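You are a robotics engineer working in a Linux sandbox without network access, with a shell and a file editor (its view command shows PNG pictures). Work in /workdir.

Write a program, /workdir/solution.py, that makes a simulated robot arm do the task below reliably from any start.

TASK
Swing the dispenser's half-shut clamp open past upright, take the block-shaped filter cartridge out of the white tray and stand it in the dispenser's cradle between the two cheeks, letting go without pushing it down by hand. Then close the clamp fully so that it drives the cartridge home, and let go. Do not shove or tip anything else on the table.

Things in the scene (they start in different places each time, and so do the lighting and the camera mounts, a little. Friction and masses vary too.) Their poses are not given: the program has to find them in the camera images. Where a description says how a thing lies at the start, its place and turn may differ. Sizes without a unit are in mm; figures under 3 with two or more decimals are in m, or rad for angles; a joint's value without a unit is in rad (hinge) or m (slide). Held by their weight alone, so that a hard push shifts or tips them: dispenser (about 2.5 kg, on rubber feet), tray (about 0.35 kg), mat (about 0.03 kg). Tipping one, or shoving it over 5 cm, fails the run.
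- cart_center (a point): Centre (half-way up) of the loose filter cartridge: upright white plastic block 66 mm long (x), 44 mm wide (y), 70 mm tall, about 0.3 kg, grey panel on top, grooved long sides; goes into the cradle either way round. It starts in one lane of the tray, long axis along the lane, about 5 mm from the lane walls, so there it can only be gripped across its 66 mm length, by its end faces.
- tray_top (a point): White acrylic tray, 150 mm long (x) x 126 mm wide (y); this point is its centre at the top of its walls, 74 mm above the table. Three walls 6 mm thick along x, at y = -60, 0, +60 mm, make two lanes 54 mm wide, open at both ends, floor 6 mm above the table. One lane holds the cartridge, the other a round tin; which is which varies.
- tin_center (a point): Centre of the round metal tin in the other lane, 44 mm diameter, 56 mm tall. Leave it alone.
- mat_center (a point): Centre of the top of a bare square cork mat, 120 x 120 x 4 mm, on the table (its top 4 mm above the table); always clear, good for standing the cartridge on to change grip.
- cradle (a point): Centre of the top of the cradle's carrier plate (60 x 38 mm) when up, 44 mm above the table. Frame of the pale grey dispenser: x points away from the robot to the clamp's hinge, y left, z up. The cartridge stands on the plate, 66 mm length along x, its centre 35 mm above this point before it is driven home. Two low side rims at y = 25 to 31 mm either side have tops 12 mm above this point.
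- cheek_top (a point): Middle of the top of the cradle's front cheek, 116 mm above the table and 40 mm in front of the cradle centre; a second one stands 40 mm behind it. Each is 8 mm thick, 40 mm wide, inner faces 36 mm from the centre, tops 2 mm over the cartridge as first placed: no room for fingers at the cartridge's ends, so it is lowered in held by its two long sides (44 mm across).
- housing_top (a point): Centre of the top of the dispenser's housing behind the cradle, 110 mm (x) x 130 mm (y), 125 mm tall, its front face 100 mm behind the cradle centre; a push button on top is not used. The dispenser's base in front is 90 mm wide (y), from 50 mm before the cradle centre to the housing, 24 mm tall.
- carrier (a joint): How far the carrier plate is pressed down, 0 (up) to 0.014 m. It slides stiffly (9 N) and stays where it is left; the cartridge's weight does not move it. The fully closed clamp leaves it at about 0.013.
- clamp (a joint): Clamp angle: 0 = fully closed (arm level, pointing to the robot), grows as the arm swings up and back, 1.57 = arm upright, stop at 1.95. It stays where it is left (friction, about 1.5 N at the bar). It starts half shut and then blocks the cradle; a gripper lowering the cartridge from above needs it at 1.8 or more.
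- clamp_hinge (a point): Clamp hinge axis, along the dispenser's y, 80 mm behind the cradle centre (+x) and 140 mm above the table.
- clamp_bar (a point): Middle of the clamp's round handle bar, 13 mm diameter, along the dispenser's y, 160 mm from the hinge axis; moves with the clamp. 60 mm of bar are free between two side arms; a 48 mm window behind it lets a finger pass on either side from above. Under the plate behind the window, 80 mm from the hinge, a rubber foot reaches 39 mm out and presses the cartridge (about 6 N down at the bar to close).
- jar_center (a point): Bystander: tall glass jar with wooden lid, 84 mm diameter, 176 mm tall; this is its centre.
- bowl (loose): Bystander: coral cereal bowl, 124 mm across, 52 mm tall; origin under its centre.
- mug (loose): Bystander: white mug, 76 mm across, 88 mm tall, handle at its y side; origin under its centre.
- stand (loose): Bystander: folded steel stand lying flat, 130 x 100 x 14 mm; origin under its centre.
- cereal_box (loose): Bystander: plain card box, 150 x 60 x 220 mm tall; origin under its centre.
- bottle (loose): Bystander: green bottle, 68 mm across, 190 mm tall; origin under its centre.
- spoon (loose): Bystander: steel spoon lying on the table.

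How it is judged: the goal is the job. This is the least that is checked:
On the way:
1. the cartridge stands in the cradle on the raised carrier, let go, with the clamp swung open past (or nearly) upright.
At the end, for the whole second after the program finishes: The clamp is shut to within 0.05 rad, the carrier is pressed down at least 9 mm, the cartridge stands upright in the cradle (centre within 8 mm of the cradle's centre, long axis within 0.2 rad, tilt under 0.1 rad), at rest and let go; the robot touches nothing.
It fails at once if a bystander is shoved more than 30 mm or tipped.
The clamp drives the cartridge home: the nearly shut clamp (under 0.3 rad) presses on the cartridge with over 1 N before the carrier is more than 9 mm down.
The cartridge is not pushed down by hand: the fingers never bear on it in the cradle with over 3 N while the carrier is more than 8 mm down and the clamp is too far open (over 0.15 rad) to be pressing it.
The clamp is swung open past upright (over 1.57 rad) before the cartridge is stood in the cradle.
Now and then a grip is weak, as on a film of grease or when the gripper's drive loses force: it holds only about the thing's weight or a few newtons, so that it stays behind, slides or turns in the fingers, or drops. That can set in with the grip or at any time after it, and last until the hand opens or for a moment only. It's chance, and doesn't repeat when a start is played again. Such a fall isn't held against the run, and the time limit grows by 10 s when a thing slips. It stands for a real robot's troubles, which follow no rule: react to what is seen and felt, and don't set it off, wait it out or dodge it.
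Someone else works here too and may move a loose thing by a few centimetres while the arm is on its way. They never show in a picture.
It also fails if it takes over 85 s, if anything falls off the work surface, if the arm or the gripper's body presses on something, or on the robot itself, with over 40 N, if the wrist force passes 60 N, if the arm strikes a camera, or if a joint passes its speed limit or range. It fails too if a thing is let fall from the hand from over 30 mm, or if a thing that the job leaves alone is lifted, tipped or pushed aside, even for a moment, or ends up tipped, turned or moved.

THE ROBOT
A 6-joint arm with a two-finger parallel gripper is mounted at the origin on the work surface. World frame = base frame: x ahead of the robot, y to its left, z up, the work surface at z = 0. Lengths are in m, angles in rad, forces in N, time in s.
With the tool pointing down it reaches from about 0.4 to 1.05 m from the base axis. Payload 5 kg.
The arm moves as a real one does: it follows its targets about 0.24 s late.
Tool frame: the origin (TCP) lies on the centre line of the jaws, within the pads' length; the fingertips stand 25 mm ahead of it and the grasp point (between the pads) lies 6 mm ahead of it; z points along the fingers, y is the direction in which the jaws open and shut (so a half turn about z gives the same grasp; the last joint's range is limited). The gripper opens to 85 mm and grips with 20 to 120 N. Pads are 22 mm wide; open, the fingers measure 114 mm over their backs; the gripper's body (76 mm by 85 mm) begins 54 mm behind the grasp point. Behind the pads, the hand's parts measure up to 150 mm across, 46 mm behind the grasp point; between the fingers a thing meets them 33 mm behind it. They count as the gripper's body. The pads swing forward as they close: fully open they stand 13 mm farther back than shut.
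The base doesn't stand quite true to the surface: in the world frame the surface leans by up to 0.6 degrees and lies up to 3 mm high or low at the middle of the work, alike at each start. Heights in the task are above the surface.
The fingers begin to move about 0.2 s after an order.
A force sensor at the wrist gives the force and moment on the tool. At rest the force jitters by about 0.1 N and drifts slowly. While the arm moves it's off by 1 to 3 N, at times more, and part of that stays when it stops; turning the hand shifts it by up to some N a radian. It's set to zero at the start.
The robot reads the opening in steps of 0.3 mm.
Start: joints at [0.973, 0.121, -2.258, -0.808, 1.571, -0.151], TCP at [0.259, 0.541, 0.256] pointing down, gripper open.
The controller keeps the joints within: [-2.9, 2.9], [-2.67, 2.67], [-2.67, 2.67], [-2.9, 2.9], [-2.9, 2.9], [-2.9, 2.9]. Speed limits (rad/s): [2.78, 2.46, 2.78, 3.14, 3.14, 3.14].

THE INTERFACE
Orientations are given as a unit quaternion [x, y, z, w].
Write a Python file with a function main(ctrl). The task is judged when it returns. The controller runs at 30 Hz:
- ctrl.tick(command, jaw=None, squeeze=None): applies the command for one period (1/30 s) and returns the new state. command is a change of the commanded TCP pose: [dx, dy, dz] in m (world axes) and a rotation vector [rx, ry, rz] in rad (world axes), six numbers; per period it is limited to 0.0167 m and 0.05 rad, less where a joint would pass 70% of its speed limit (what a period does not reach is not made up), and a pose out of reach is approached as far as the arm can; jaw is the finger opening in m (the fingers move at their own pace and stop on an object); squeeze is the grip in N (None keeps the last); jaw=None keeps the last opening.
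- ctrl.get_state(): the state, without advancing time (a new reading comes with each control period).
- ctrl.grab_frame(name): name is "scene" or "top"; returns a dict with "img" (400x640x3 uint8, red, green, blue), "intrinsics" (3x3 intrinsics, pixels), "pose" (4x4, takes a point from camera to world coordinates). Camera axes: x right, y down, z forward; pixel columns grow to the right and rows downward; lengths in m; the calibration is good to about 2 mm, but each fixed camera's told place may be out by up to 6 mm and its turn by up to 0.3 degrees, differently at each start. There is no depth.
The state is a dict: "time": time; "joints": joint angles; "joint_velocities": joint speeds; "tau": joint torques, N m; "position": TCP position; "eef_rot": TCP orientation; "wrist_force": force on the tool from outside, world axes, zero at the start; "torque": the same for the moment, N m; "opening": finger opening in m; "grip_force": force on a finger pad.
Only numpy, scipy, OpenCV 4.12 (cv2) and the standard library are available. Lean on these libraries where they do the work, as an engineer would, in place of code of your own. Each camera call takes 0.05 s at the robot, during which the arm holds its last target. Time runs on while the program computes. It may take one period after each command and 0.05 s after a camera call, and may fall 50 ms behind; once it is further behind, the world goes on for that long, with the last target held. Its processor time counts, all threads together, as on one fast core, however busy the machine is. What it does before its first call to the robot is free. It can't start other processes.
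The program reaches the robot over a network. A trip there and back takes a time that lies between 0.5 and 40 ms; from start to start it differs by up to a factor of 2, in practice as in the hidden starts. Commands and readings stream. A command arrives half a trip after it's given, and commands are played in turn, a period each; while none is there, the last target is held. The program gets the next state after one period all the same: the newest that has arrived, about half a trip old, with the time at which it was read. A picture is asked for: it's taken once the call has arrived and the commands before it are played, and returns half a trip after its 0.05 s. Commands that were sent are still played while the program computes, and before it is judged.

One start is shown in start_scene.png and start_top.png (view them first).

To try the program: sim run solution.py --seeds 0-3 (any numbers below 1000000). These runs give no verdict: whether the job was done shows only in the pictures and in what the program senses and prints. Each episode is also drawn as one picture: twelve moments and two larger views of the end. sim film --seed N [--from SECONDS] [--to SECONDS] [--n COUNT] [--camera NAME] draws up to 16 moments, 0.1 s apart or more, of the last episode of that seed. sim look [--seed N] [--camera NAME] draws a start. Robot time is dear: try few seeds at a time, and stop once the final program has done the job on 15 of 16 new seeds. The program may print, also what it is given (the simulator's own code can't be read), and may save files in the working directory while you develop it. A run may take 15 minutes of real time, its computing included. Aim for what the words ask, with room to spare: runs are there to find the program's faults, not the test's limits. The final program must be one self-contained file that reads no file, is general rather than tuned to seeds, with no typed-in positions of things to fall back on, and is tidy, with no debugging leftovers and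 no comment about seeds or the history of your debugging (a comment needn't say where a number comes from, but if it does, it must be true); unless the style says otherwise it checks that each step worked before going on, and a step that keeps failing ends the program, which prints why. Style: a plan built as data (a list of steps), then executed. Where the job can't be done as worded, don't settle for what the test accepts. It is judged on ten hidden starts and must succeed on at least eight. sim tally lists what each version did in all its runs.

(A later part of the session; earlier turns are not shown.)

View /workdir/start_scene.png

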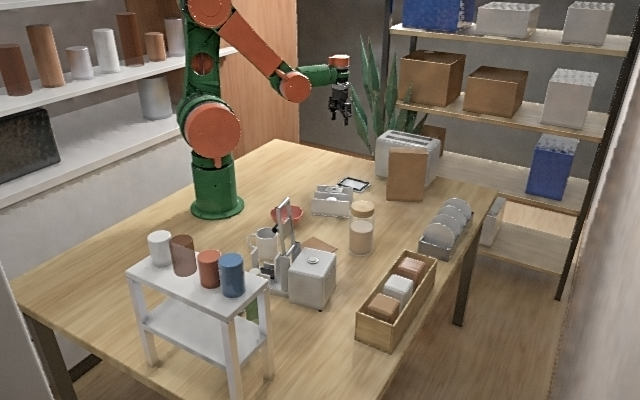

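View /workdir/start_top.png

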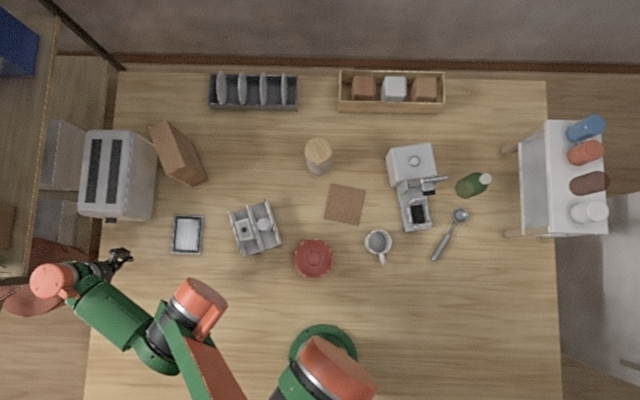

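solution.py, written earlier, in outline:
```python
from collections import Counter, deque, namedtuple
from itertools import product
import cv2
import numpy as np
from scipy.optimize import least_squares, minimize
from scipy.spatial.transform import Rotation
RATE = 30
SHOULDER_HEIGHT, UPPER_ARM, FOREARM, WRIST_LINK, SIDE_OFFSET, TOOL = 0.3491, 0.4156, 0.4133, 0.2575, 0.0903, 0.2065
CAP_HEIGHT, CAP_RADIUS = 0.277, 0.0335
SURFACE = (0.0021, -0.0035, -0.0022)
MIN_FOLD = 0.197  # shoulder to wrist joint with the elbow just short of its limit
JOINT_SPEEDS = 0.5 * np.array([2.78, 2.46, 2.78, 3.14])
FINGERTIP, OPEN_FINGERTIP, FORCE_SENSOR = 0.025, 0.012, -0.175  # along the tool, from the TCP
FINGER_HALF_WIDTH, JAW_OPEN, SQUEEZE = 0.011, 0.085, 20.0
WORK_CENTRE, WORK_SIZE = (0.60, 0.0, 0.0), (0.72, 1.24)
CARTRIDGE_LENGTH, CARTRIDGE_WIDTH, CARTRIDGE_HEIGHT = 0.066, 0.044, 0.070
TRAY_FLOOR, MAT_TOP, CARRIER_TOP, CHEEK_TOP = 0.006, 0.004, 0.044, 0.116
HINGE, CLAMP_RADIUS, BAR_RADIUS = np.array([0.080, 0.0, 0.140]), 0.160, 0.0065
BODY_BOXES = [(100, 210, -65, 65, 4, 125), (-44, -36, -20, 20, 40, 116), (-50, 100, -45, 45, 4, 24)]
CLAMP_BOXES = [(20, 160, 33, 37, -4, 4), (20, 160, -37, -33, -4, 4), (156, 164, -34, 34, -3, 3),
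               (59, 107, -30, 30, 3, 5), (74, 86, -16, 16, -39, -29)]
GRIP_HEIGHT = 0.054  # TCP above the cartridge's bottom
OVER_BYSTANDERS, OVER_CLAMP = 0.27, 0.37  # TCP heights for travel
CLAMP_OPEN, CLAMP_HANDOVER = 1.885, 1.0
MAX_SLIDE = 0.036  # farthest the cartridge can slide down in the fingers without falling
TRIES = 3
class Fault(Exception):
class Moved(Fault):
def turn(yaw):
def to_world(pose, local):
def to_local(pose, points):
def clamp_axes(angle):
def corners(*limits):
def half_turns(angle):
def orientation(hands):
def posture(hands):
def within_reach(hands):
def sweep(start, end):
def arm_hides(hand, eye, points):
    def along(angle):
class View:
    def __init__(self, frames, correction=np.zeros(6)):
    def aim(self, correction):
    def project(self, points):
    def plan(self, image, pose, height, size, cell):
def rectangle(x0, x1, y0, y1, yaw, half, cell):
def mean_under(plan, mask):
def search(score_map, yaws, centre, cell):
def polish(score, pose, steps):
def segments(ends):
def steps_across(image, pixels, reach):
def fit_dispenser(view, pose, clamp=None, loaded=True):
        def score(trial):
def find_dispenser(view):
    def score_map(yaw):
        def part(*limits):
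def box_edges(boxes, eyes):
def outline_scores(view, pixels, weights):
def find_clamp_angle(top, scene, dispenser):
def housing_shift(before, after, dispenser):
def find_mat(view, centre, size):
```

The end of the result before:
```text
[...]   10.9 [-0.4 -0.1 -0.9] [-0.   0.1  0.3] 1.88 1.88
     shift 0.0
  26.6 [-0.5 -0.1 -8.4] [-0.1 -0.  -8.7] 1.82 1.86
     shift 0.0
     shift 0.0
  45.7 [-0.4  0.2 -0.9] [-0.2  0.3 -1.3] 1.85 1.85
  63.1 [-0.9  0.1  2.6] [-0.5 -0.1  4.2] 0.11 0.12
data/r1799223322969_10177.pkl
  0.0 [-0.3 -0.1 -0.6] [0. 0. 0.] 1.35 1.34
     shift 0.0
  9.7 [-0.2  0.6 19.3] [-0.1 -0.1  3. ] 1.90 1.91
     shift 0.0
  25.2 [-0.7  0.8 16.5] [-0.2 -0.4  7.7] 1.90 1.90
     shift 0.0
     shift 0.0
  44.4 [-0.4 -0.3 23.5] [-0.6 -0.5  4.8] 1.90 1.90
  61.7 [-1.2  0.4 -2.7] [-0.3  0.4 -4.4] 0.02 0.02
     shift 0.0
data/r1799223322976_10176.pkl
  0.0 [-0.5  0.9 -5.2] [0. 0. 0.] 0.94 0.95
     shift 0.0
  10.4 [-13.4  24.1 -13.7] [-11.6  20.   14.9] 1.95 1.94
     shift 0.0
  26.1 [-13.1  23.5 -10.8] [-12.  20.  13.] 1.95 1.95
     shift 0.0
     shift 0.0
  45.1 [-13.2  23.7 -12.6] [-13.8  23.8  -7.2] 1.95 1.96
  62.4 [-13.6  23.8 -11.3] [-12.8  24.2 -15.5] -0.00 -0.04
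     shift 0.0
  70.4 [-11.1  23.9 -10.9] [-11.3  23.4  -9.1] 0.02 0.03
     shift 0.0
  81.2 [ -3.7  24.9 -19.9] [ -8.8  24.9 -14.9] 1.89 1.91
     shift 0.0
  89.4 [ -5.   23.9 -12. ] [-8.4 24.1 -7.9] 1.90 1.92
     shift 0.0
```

```bash
cd /workdir; cat > v2.py <<'E'
import pickle,glob,sys
from solution import *
I=[]
for key,ks in (('10176',(2,7)),('10175',(6,)),('10177',(4,))):
    L,F,E=pickle.load(open(glob.glob(f'data/r*{key}*')[0],'rb'))
    for k in ks:
        e=E[k];fr=[f for n,f,s,_ in F if n=='top' and 0<=s['time']-e[0]<.3];v=View(fr,e[5]);p=find_dispenser(v);a=e[2];p=fit_dispenser(v,p,a,e[4]>.04)
        c=to_world(p,[.08,0,.1]);o=np.round(v.project(c)).astype(int)-[40,52];s=11
        im=cv2.resize(np.clip(v.rgb[o[1]:o[1]+104,o[0]:o[0]+80,::-1]*1.3,0,255).astype(np.uint8),None,fx=s,fy=s,interpolation=cv2.INTER_CUBIC)
        def R(x0,x1,y0,y1,z): return [((x0,y0,z),(x1,y0,z)),((x0,y1,z),(x1,y1,z)),((x0,y0,z),(x0,y1,z)),((x1,y0,z),(x1,y1,z))]
        for ends,col in ((R(100,210,-65,65,125)+R(-30,30,-19,19,44),(0,0,255)),(R(-50,100,-45,45,24)+R(100,210,-65,65,4),(0,255,0)),(R(-44,-36,-20,20,116)+R(36,44,-20,20,116)+R(-25,25,25,31,56)+R(-25,25,-31,-25,56),(255,0,0))):
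            for q in ((v.project(to_world(p,segments(ends)))-o+.5)*s-.5).reshape(-1,2): cv2.circle(im,tuple(np.round(q).astype(int)),2,col,-1)
        I.append(im)
cv2.imwrite('b.png',np.vstack([np.hstack(I[:2]),np.hstack(I[2:])]))
E
python3 v2.py
```

View /workdir/b.png

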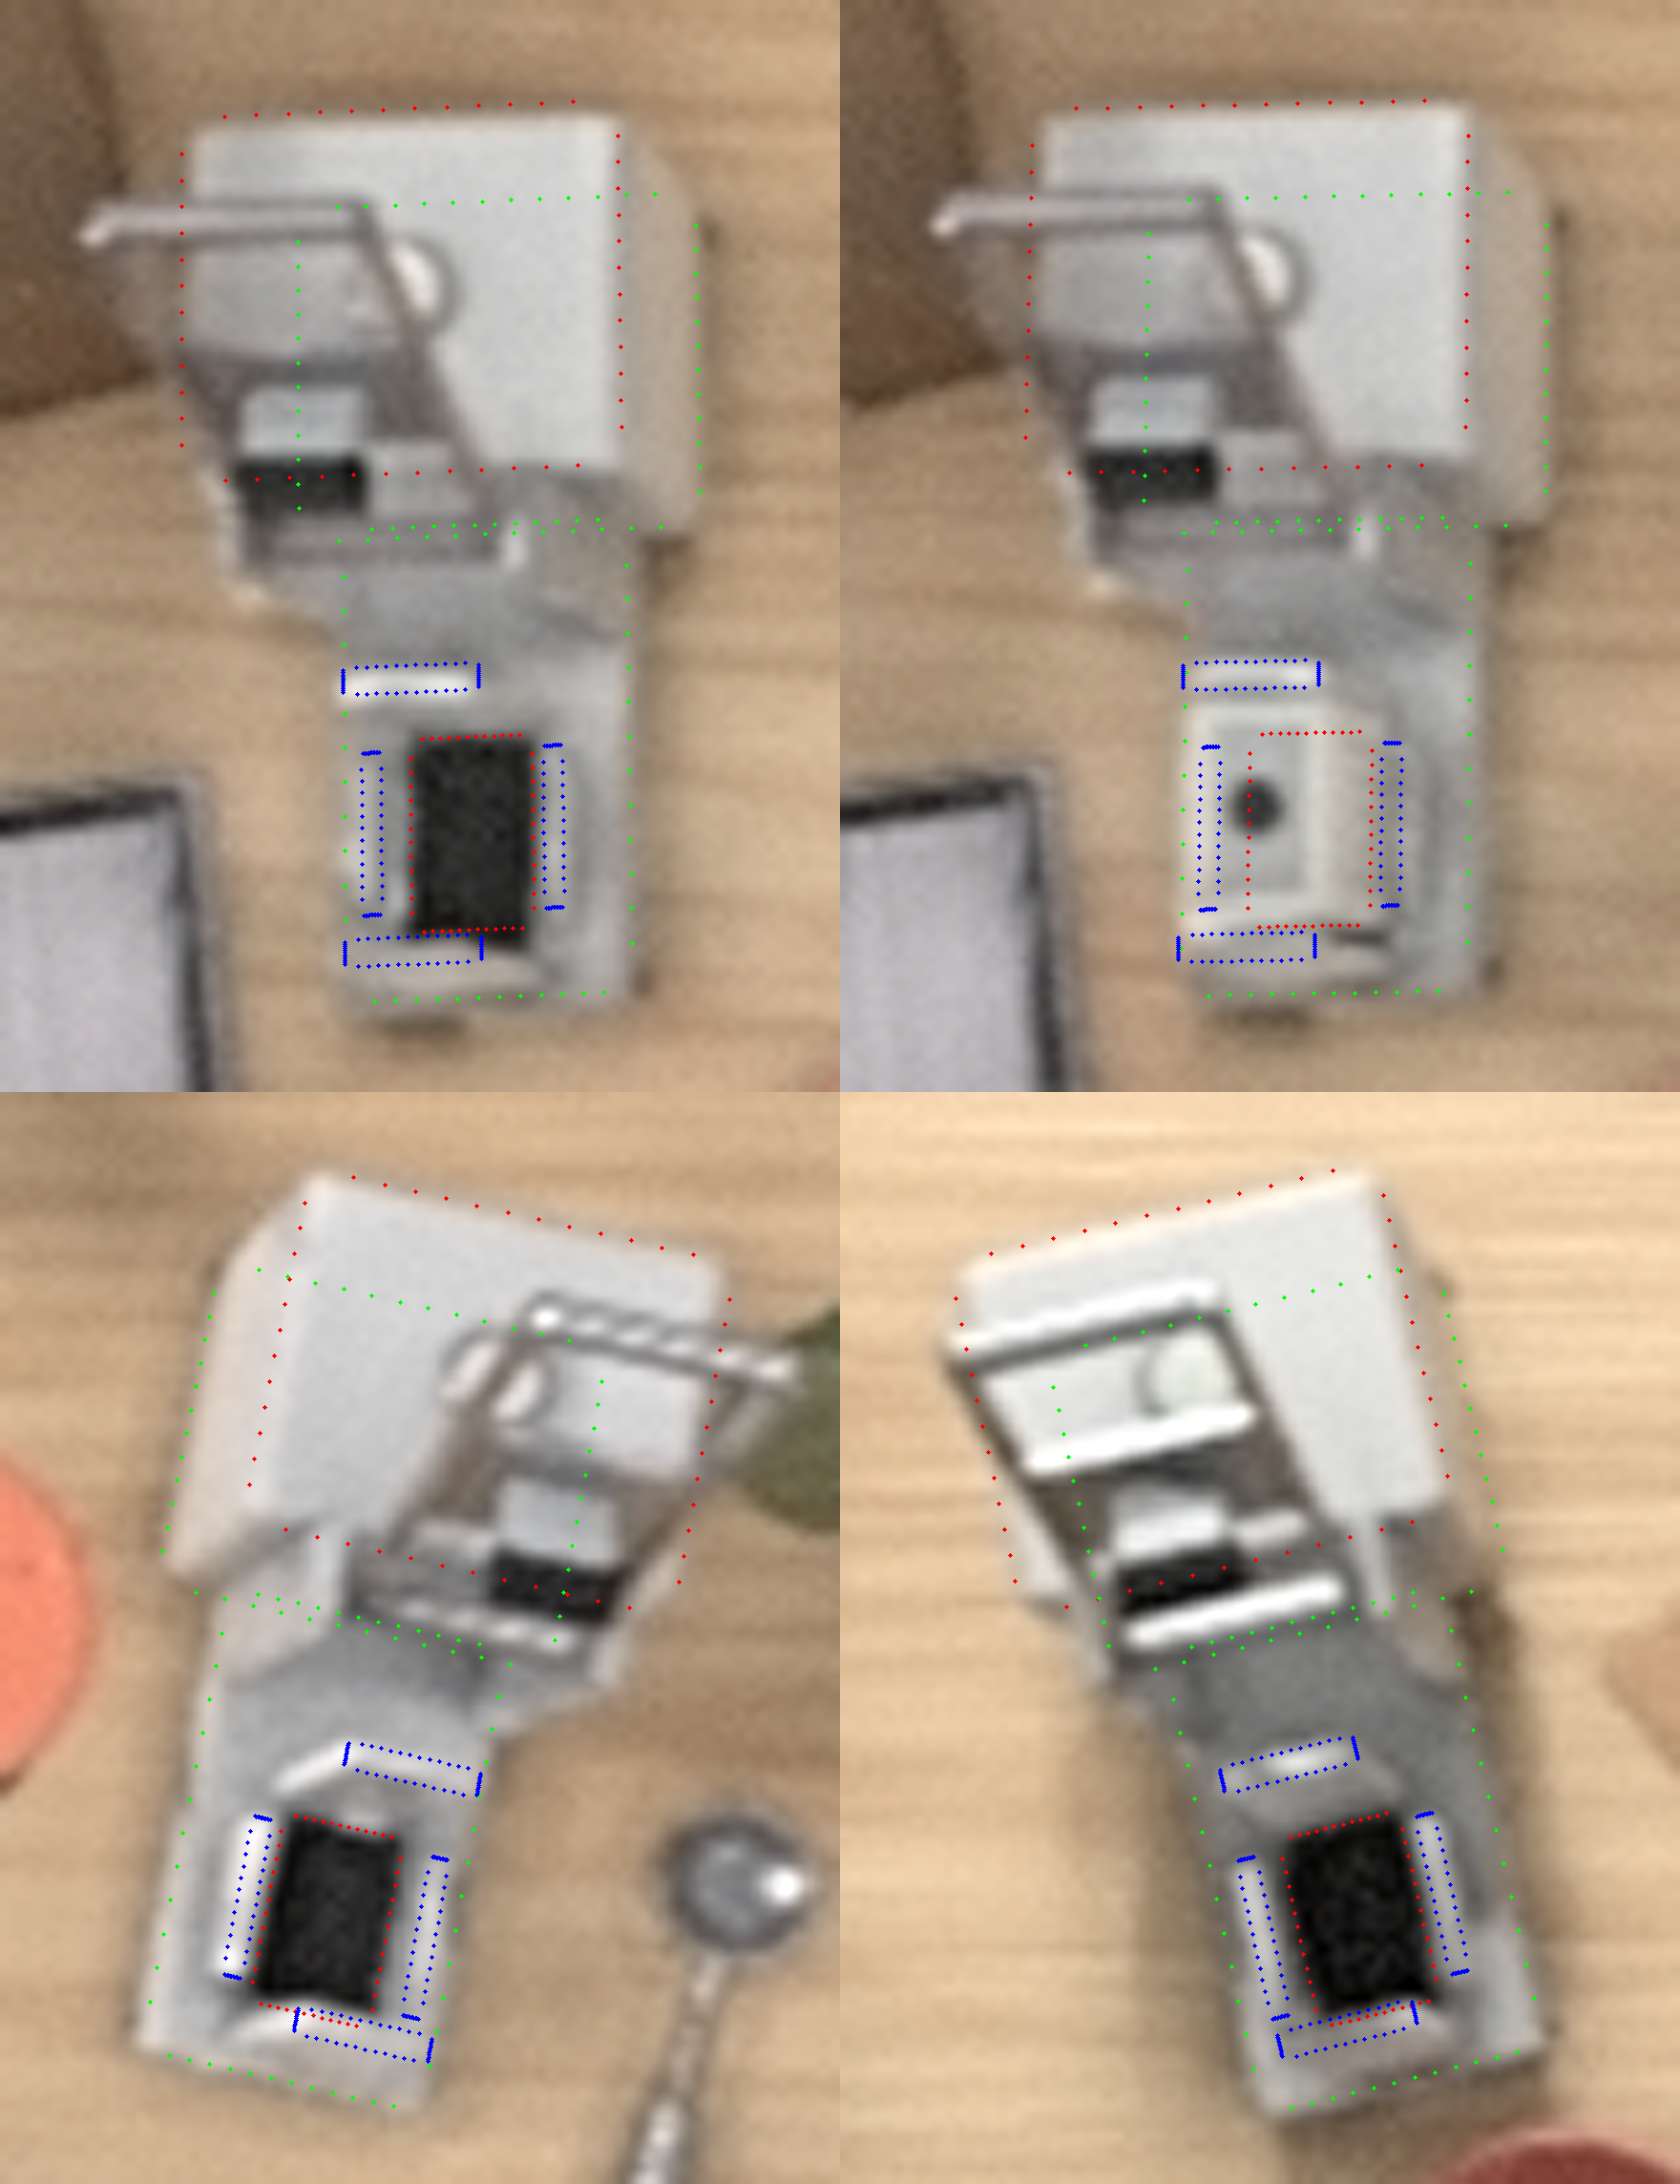

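```bash
cd /workdir; cat > e3.py <<'E'

_sd=Job.set_down
def _probe(j,hand,first=()):
    if not first: return _sd(j,hand,first)
    a=j.arm; h=raised(hand,.005)
    c=a.feel([*first,(raised(hand,.016),.035),(h,.008)],2.0)
    if c is not None: print('    EARLY',(c-hand[:3])*1000); return _sd(j,hand,first)
    a.wait(.4); T=turn(j.dispenser[2]); out=[]
    for ax in (0,1):
        for sg in (1,-1):
            d=np.r_[sg*T[:,ax],0,0,0]; f0=a.latest_wrench()[:3]
            for i in range(70):
                a.tick(a.hand+d*.003/30)
                if (f0-a.wrench[:3])@d[:3]>1.5: break
            out.append((a.position-hand[:3])@T[:,ax]); a.tick(h); a.wait(.5)
    out=np.array(out); truth=j.dispenser.copy(); truth[:2]+=T[:2,:2]@[out[:2].mean(),out[2:].mean()]
    print('    TOUCH',out*1000,'centre',out[:2].mean()*1000,out[2:].mean()*1000)
    j.ctrl.E.append((a.state['time'],truth,j.clamp,j.cartridge,j.floor,j.correction,'truth'))
    a.feel([(raised(hand,-.005),.003)],2.0); a.release()
Job.set_down=_probe
E
cat solution.py e3.py rec.py > dev.py; sim run dev.py --seeds 2-7
```

```text
seed 2: ran (83.43 s, 2.13 s of it while the program computed)
  peaks (forces smoothed over 0.04 s; joint_speed as a share of its limit): {'wrist_N': 18.77, 'joint_speed': 0.43}; upsets: ['dispenser was moved 19 mm at 40.6 s']
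  printed:
    data/r1799223684743_16880.pkl
      0.0 s: find the things
        0.0 disp [ 0.423  -0.3121 -0.2063] clamp 0.63 cart [0.5841 0.19   2.5091] 0.006 n 1 [-3.5 -1.3 -0.6 -0.9  1.8  1.2]
      0.0 s: swing the clamp open
        12.1 disp [ 0.4217 -0.3107 -0.223 ] clamp 1.85 cart [0.5831 0.1906 2.5204] 0.006 n 3 [-4.1 -1.3 -2.2 -0.   1.8  0.2]
     12.1 s: lift the cartridge from the tray by its ends
        feel None at 17.3
     19.6 s: stand it on the mat
        feel [ 0.3  0.2 12. ] at 26.3
        28.8 disp [ 0.4215 -0.3109 -0.2115] clamp 1.86 cart [ 0.5171 -0.0065  2.9078] 0.004 n 5 [-3.8 -1.1 -2.1 -0.4  2.1  0.1]
     28.8 s: lift it by its long sides
        feel None at 34.4
     36.8 s: stand it in the cradle
             the dispenser has been moved
        43.8 disp [ 0.4378 -0.32   -0.2083] clamp 1.89 cart [ 0.5168 -0.0064  2.9069] 0.004 n 8 [-3.8 -1.5 -2.4  0.2  2.2 -0.1]
     43.8 s: stand it in the cradle
        feel None at 51.8
        TOUCH [ 4.6093 -1.4001  3.7982 -2.3038] centre 1.60455888426038 0.7472398990638149
        feel [0.2 0.3 5.3] at 61.5
        64.8 disp [ 0.4375 -0.321  -0.2024] clamp 1.90 cart [ 0.4374 -0.3205 -0.1853] 0.044 n 10 [-3.6 -1.2 -2.3 -0.1  2.5 -0.3]
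     64.8 s: close the clamp
        feel [0.3 0.1 3.1] at 78.4
        81.7 disp [ 0.4373 -0.321  -0.1991] clamp 0.04 cart [ 0.4374 -0.3206 -0.1848] 0.044 n 12 [-3.4 -1.  -2.2 -0.4  2.7 -0. ]
     81.7 s: done
seed 3: ran (75.88 s, 2.13 s of it while the program computed)
  peaks (forces smoothed over 0.04 s; joint_speed as a share of its limit): {'wrist_N': 16.74, 'joint_speed': 0.57}; upsets: ['dispenser was moved 25 mm at 2.8 s']
  printed:
    data/r1799223684737_16877.pkl
      0.0 s: find the things
        0.0 disp [0.4372 0.3045 0.0502] clamp 0.95 cart [ 0.4169 -0.286   2.9078] 0.006 n 1 [-0.4  0.9  0.6  0.7  0.3  0.1]
      0.0 s: swing the clamp open
             the dispenser has been moved
        6.4 disp [0.4239 0.3244 0.0633] clamp 0.94 cart [ 0.4158 -0.2853  2.9089] 0.006 n 3 [-1.2  2.2 -0.2  0.1  0.2 -0.8]
      6.4 s: swing the clamp open
        16.3 disp [0.4243 0.3241 0.0677] clamp 1.89 cart [ 0.4157 -0.2857  2.9004] 0.006 n 5 [-1.4  2.   0.2  0.1  0.3 -1.2]
     16.3 s: lift the cartridge from the tray by its ends
        feel None at 21.7
     23.9 s: stand it on the mat
        feel [ 0.3  0.3 12. ] at 31.0
        33.5 disp [0.4252 0.325  0.0687] clamp 1.88 cart [0.5485 0.022  0.0744] 0.004 n 7 [-2.1  0.8 -0.7  1.7 -1.  -0.5]
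     33.5 s: lift it by its long sides
        feel None at 39.0
     41.4 s: stand it in the cradle
        feel None at 50.0
        TOUCH [0.4706 0.7941 0.3302 0.3226] centre 0.6323161452337149 0.32642443187710113
        feel [ 0.3  0.1 10.5] at 54.2
        57.5 disp [0.423  0.3294 0.0441] clamp 1.89 cart [0.4245 0.3249 0.0582] 0.044 n 10 [-2.2  0.4 -0.8  2.1 -1.  -0.3]
     57.5 s: close the clamp
        feel [0.4 0.4 2.5] at 71.1
        74.1 disp [0.4235 0.3293 0.038 ] clamp -0.02 cart [0.4243 0.3248 0.0557] 0.044 n 12 [-2.1  0.8 -0.7  1.7 -0.9 -0.2]
     74.1 s: done
seed 4: ran (72.98 s, 1.75 s of it while the program computed)
  peaks (forces smoothed over 0.04 s; joint_speed as a share of its limit): {'wrist_N': 48.21, 'joint_speed': 0.49}
  printed:
    data/r1799223684854_16879.pkl
      0.0 s: find the things
        0.0 disp [ 0.4758 -0.1482 -0.2029] clamp 0.95 cart [0.6372 0.174  2.8452] 0.006 n 1 [-0.2  1.   0.7  0.8  0.1  0. ]
      0.0 s: swing the clamp open
        10.6 disp [ 0.4796 -0.1512 -0.1942] clamp 1.84 cart [0.641  0.173  2.8466] 0.006 n 3 [ 1.3 -0.7  5.4 -0.3 -1.2  3.9]
     10.6 s: lift the cartridge from the tray by its ends
        feel None at 16.0
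     18.3 s: stand it on the mat
        feel [ 0.2  0.3 24. ] at 23.4
        25.9 disp [ 0.4801 -0.1506 -0.1959] clamp 1.84 cart [0.4693 0.0808 2.9566] 0.004 n 5 [ 1.2 -0.8  5.1  0.1 -1.4  4.4]
     25.9 s: lift it by its long sides
        feel None at 31.4
     33.8 s: stand it in the cradle
        feel None at 42.2
        TOUCH [ 3.8982 -1.8873  4.5564 -1.2709] centre 1.0054233493368325 1.6427840779277234
        feel [0.2 0.3 5.3] at 51.8
        55.0 disp [ 0.4809 -0.1507 -0.1982] clamp 1.84 cart [ 0.4805 -0.1517  2.9422] 0.044 n 8 [ 1.  -0.6  5.5 -0.3 -1.7  4.5]
     55.0 s: close the clamp
        feel [0.4 0.2 3. ] at 68.2
        71.2 disp [ 0.4798 -0.1498 -0.2012] clamp 0.03 cart [ 0.4805 -0.1515  2.9453] 0.044 n 10 [ 1.2 -0.8  5.3 -0.1 -1.5  4.6]
     71.2 s: done
seed 5: ran (72.15 s, 1.68 s of it while the program computed)
  peaks (forces smoothed over 0.04 s; joint_speed as a share of its limit): {'wrist_N': 19.01, 'joint_speed': 0.46}
  printed:
    data/r1799223684830_16882.pkl
      0.0 s: find the things
        0.0 disp [ 0.427   0.1937 -0.0986] clamp 1.45 cart [ 0.5902 -0.1985  2.6325] 0.006 n 1 [-1.9  0.4  0.4  0.3  1.   0.7]
      0.0 s: swing the clamp open
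        8.7 disp [ 0.4296  0.1922 -0.0925] clamp 1.88 cart [ 0.595  -0.2003  2.64  ] 0.006 n 3 [-0.5 -1.1  3.9 -0.2 -0.3  4.7]
      8.7 s: lift the cartridge from the tray by its ends
        feel None at 13.9
     16.1 s: stand it on the mat
        feel [ 0.3  0.3 12. ] at 22.8
        25.2 disp [ 0.4302  0.1919 -0.0946] clamp 1.88 cart [ 0.5143 -0.026  -0.1157] 0.004 n 5 [-1.2 -0.2  4.8 -1.5 -1.   4.3]
     25.2 s: lift it by its long sides
        feel None at 30.7
     33.1 s: stand it in the cradle
        feel None at 41.6
        TOUCH [ 2.3878 -2.9278  4.2207 -1.1109] centre -0.2699999105686456 1.5549314840979502
        feel [0.3 0.3 5.3] at 50.7
        54.1 disp [ 0.4302  0.1923 -0.0972] clamp 1.87 cart [ 0.4314  0.1928 -0.0729] 0.044 n 8 [-1.4 -0.1  4.6 -1.4 -1.2  4.5]
     54.1 s: close the clamp
        feel [0.3 0.5 2.7] at 67.3
        70.4 disp [ 0.4297  0.1918 -0.0946] clamp 0.02 cart [ 0.4314  0.1928 -0.0729] 0.044 n 10 [-1.2 -0.2  4.3 -1.4 -1.1  4.5]
     70.4 s: done
seed 6: stopped at 85.00 s: out of time (85.0 s, 2.13 s of it while the program computed)
  peaks (forces smoothed over 0.04 s; joint_speed as a share of its limit): {'wrist_N': 14.04, 'joint_speed': 0.57}
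  printed:
    data/r1799223756010_21312.pkl
      0.0 s: find the things
        0.0 disp [ 0.4426 -0.2456 -0.0552] clamp 1.00 cart [0.5454 0.2131 0.1693] 0.006 n 1 [ 0.8  0.9  0.5  0.7 -0.4 -0.4]
      0.0 s: swing the clamp open
        10.8 disp [ 0.4444 -0.2459 -0.0652] clamp 1.86 cart [0.5454 0.2126 0.1709] 0.006 n 3 [ 0.6 -0.6  1.4  1.4 -0.9 -0.9]
     10.8 s: lift the cartridge from the tray by its ends
        feel None at 16.2
     18.5 s: stand it on the mat
        feel [ 0.2  0.3 12. ] at 25.0
        27.3 disp [ 0.4455 -0.246  -0.0746] clamp 1.80 cart [ 0.5666  0.0721 -0.0561] 0.004 n 5 [ 0.3 -1.9  1.5  2.3 -1.7 -1.5]
     27.3 s: swing the clamp open
        36.1 disp [ 0.4452 -0.2446 -0.0808] clamp 1.84 cart [ 0.5665  0.0726 -0.0585] 0.004 n 7 [ 0.9 -2.8  0.3  3.7 -1.1 -1.8]
     36.1 s: lift it by its long sides
        feel None at 40.6
     43.0 s: stand it in the cradle
        feel [ 0.3  0.1 62.1] at 49.1
        EARLY [ 0.3166  0.14   67.1221]
        feel [ 0.7 -0.  84. ] at 50.5
             the cartridge caught on something on its way down
        feel [ 0.3  0.3 12. ] at 57.9
        60.3 disp [ 0.4456 -0.2446 -0.0784] clamp 1.89 cart [ 0.5664  0.0716 -0.0894] 0.004 n 10 [ 1.2 -3.   0.1  3.9 -1.  -2.3]
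     60.3 s: lift it by its long sides
        feel None at 64.7
     67.1 s: stand it in the cradle
        feel [ 0.3  0.2 64.3] at 73.1
        EARLY [ 0.2972  0.2313 69.3216]
        feel [ 0.7 -0.1 84.1] at 74.4
             the cartridge caught on something on its way down
        feel [ 0.2  0.3 12. ] at 81.7
        84.1 disp [ 0.4452 -0.2442 -0.0782] clamp 1.90 cart [ 0.5663  0.0718 -0.0796] 0.004 n 13 [ 0.8 -3.5 -0.2  4.6 -1.5 -2.5]
     84.1 s: lift it by its long sides
seed 7: ran (72.68 s, 1.76 s of it while the program computed)
  peaks (forces smoothed over 0.04 s; joint_speed as a share of its limit): {'wrist_N': 16.95, 'joint_speed': 0.44}
  printed:
    data/r1799223760029_21648.pkl
      0.0 s: find the things
        0.0 disp [ 0.5051  0.1802 -0.1232] clamp 1.40 cart [ 0.62   -0.1568  0.3772] 0.006 n 1 [ 1.6  0.6  0.3  0.4 -0.8 -0.6]
      0.0 s: swing the clamp open
        9.3 disp [ 0.5052  0.1794 -0.1182] clamp 1.91 cart [ 0.6202 -0.1571  0.3892] 0.006 n 3 [ 1.4  0.7  1.  -0.  -1.  -1.1]
      9.3 s: lift the cartridge from the tray by its ends
        feel None at 14.4
     16.7 s: stand it on the mat
        feel [ 0.3  0.3 12. ] at 23.3
        25.8 disp [ 0.5048  0.1797 -0.1202] clamp 1.91 cart [ 0.5246  0.0249 -0.1248] 0.004 n 5 [ 2.1  0.5  0.7  0.4 -0.1 -1. ]
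     25.8 s: lift it by its long sides
        feel None at 31.3
     33.7 s: stand it in the cradle
        feel None at 41.8
        TOUCH [ 2.1597 -3.4161  5.087  -0.4861] centre -0.6282063612169209 2.3004133958822734
        feel [0.3 0.3 5.3] at 51.2
        54.4 disp [ 0.5041  0.1803 -0.1222] clamp 1.82 cart [ 0.5055  0.1794 -0.0995] 0.044 n 8 [ 2.5  0.7  0.9  0.1  0.5 -1. ]
     54.4 s: close the clamp
        feel [0.4 0.4 2.5] at 67.9
        70.9 disp [ 0.503   0.1807 -0.1262] clamp -0.00 cart [ 0.5057  0.1795 -0.1043] 0.044 n 10 [ 2.3  0.8  1.3  0.   0.2 -1.2]
     70.9 s: done
seed 2 drawn, picture: /workdir/pics/film_30_2.png
seed 3 drawn, picture: /workdir/pics/film_30_3.png
seed 4 drawn, picture: /workdir/pics/film_30_4.png
seed 5 drawn, picture: /workdir/pics/film_30_5.png
seed 6 drawn, picture: /workdir/pics/film_30_6.png
seed 7 drawn, picture: /workdir/pics/film_30_7.png
6 run
```

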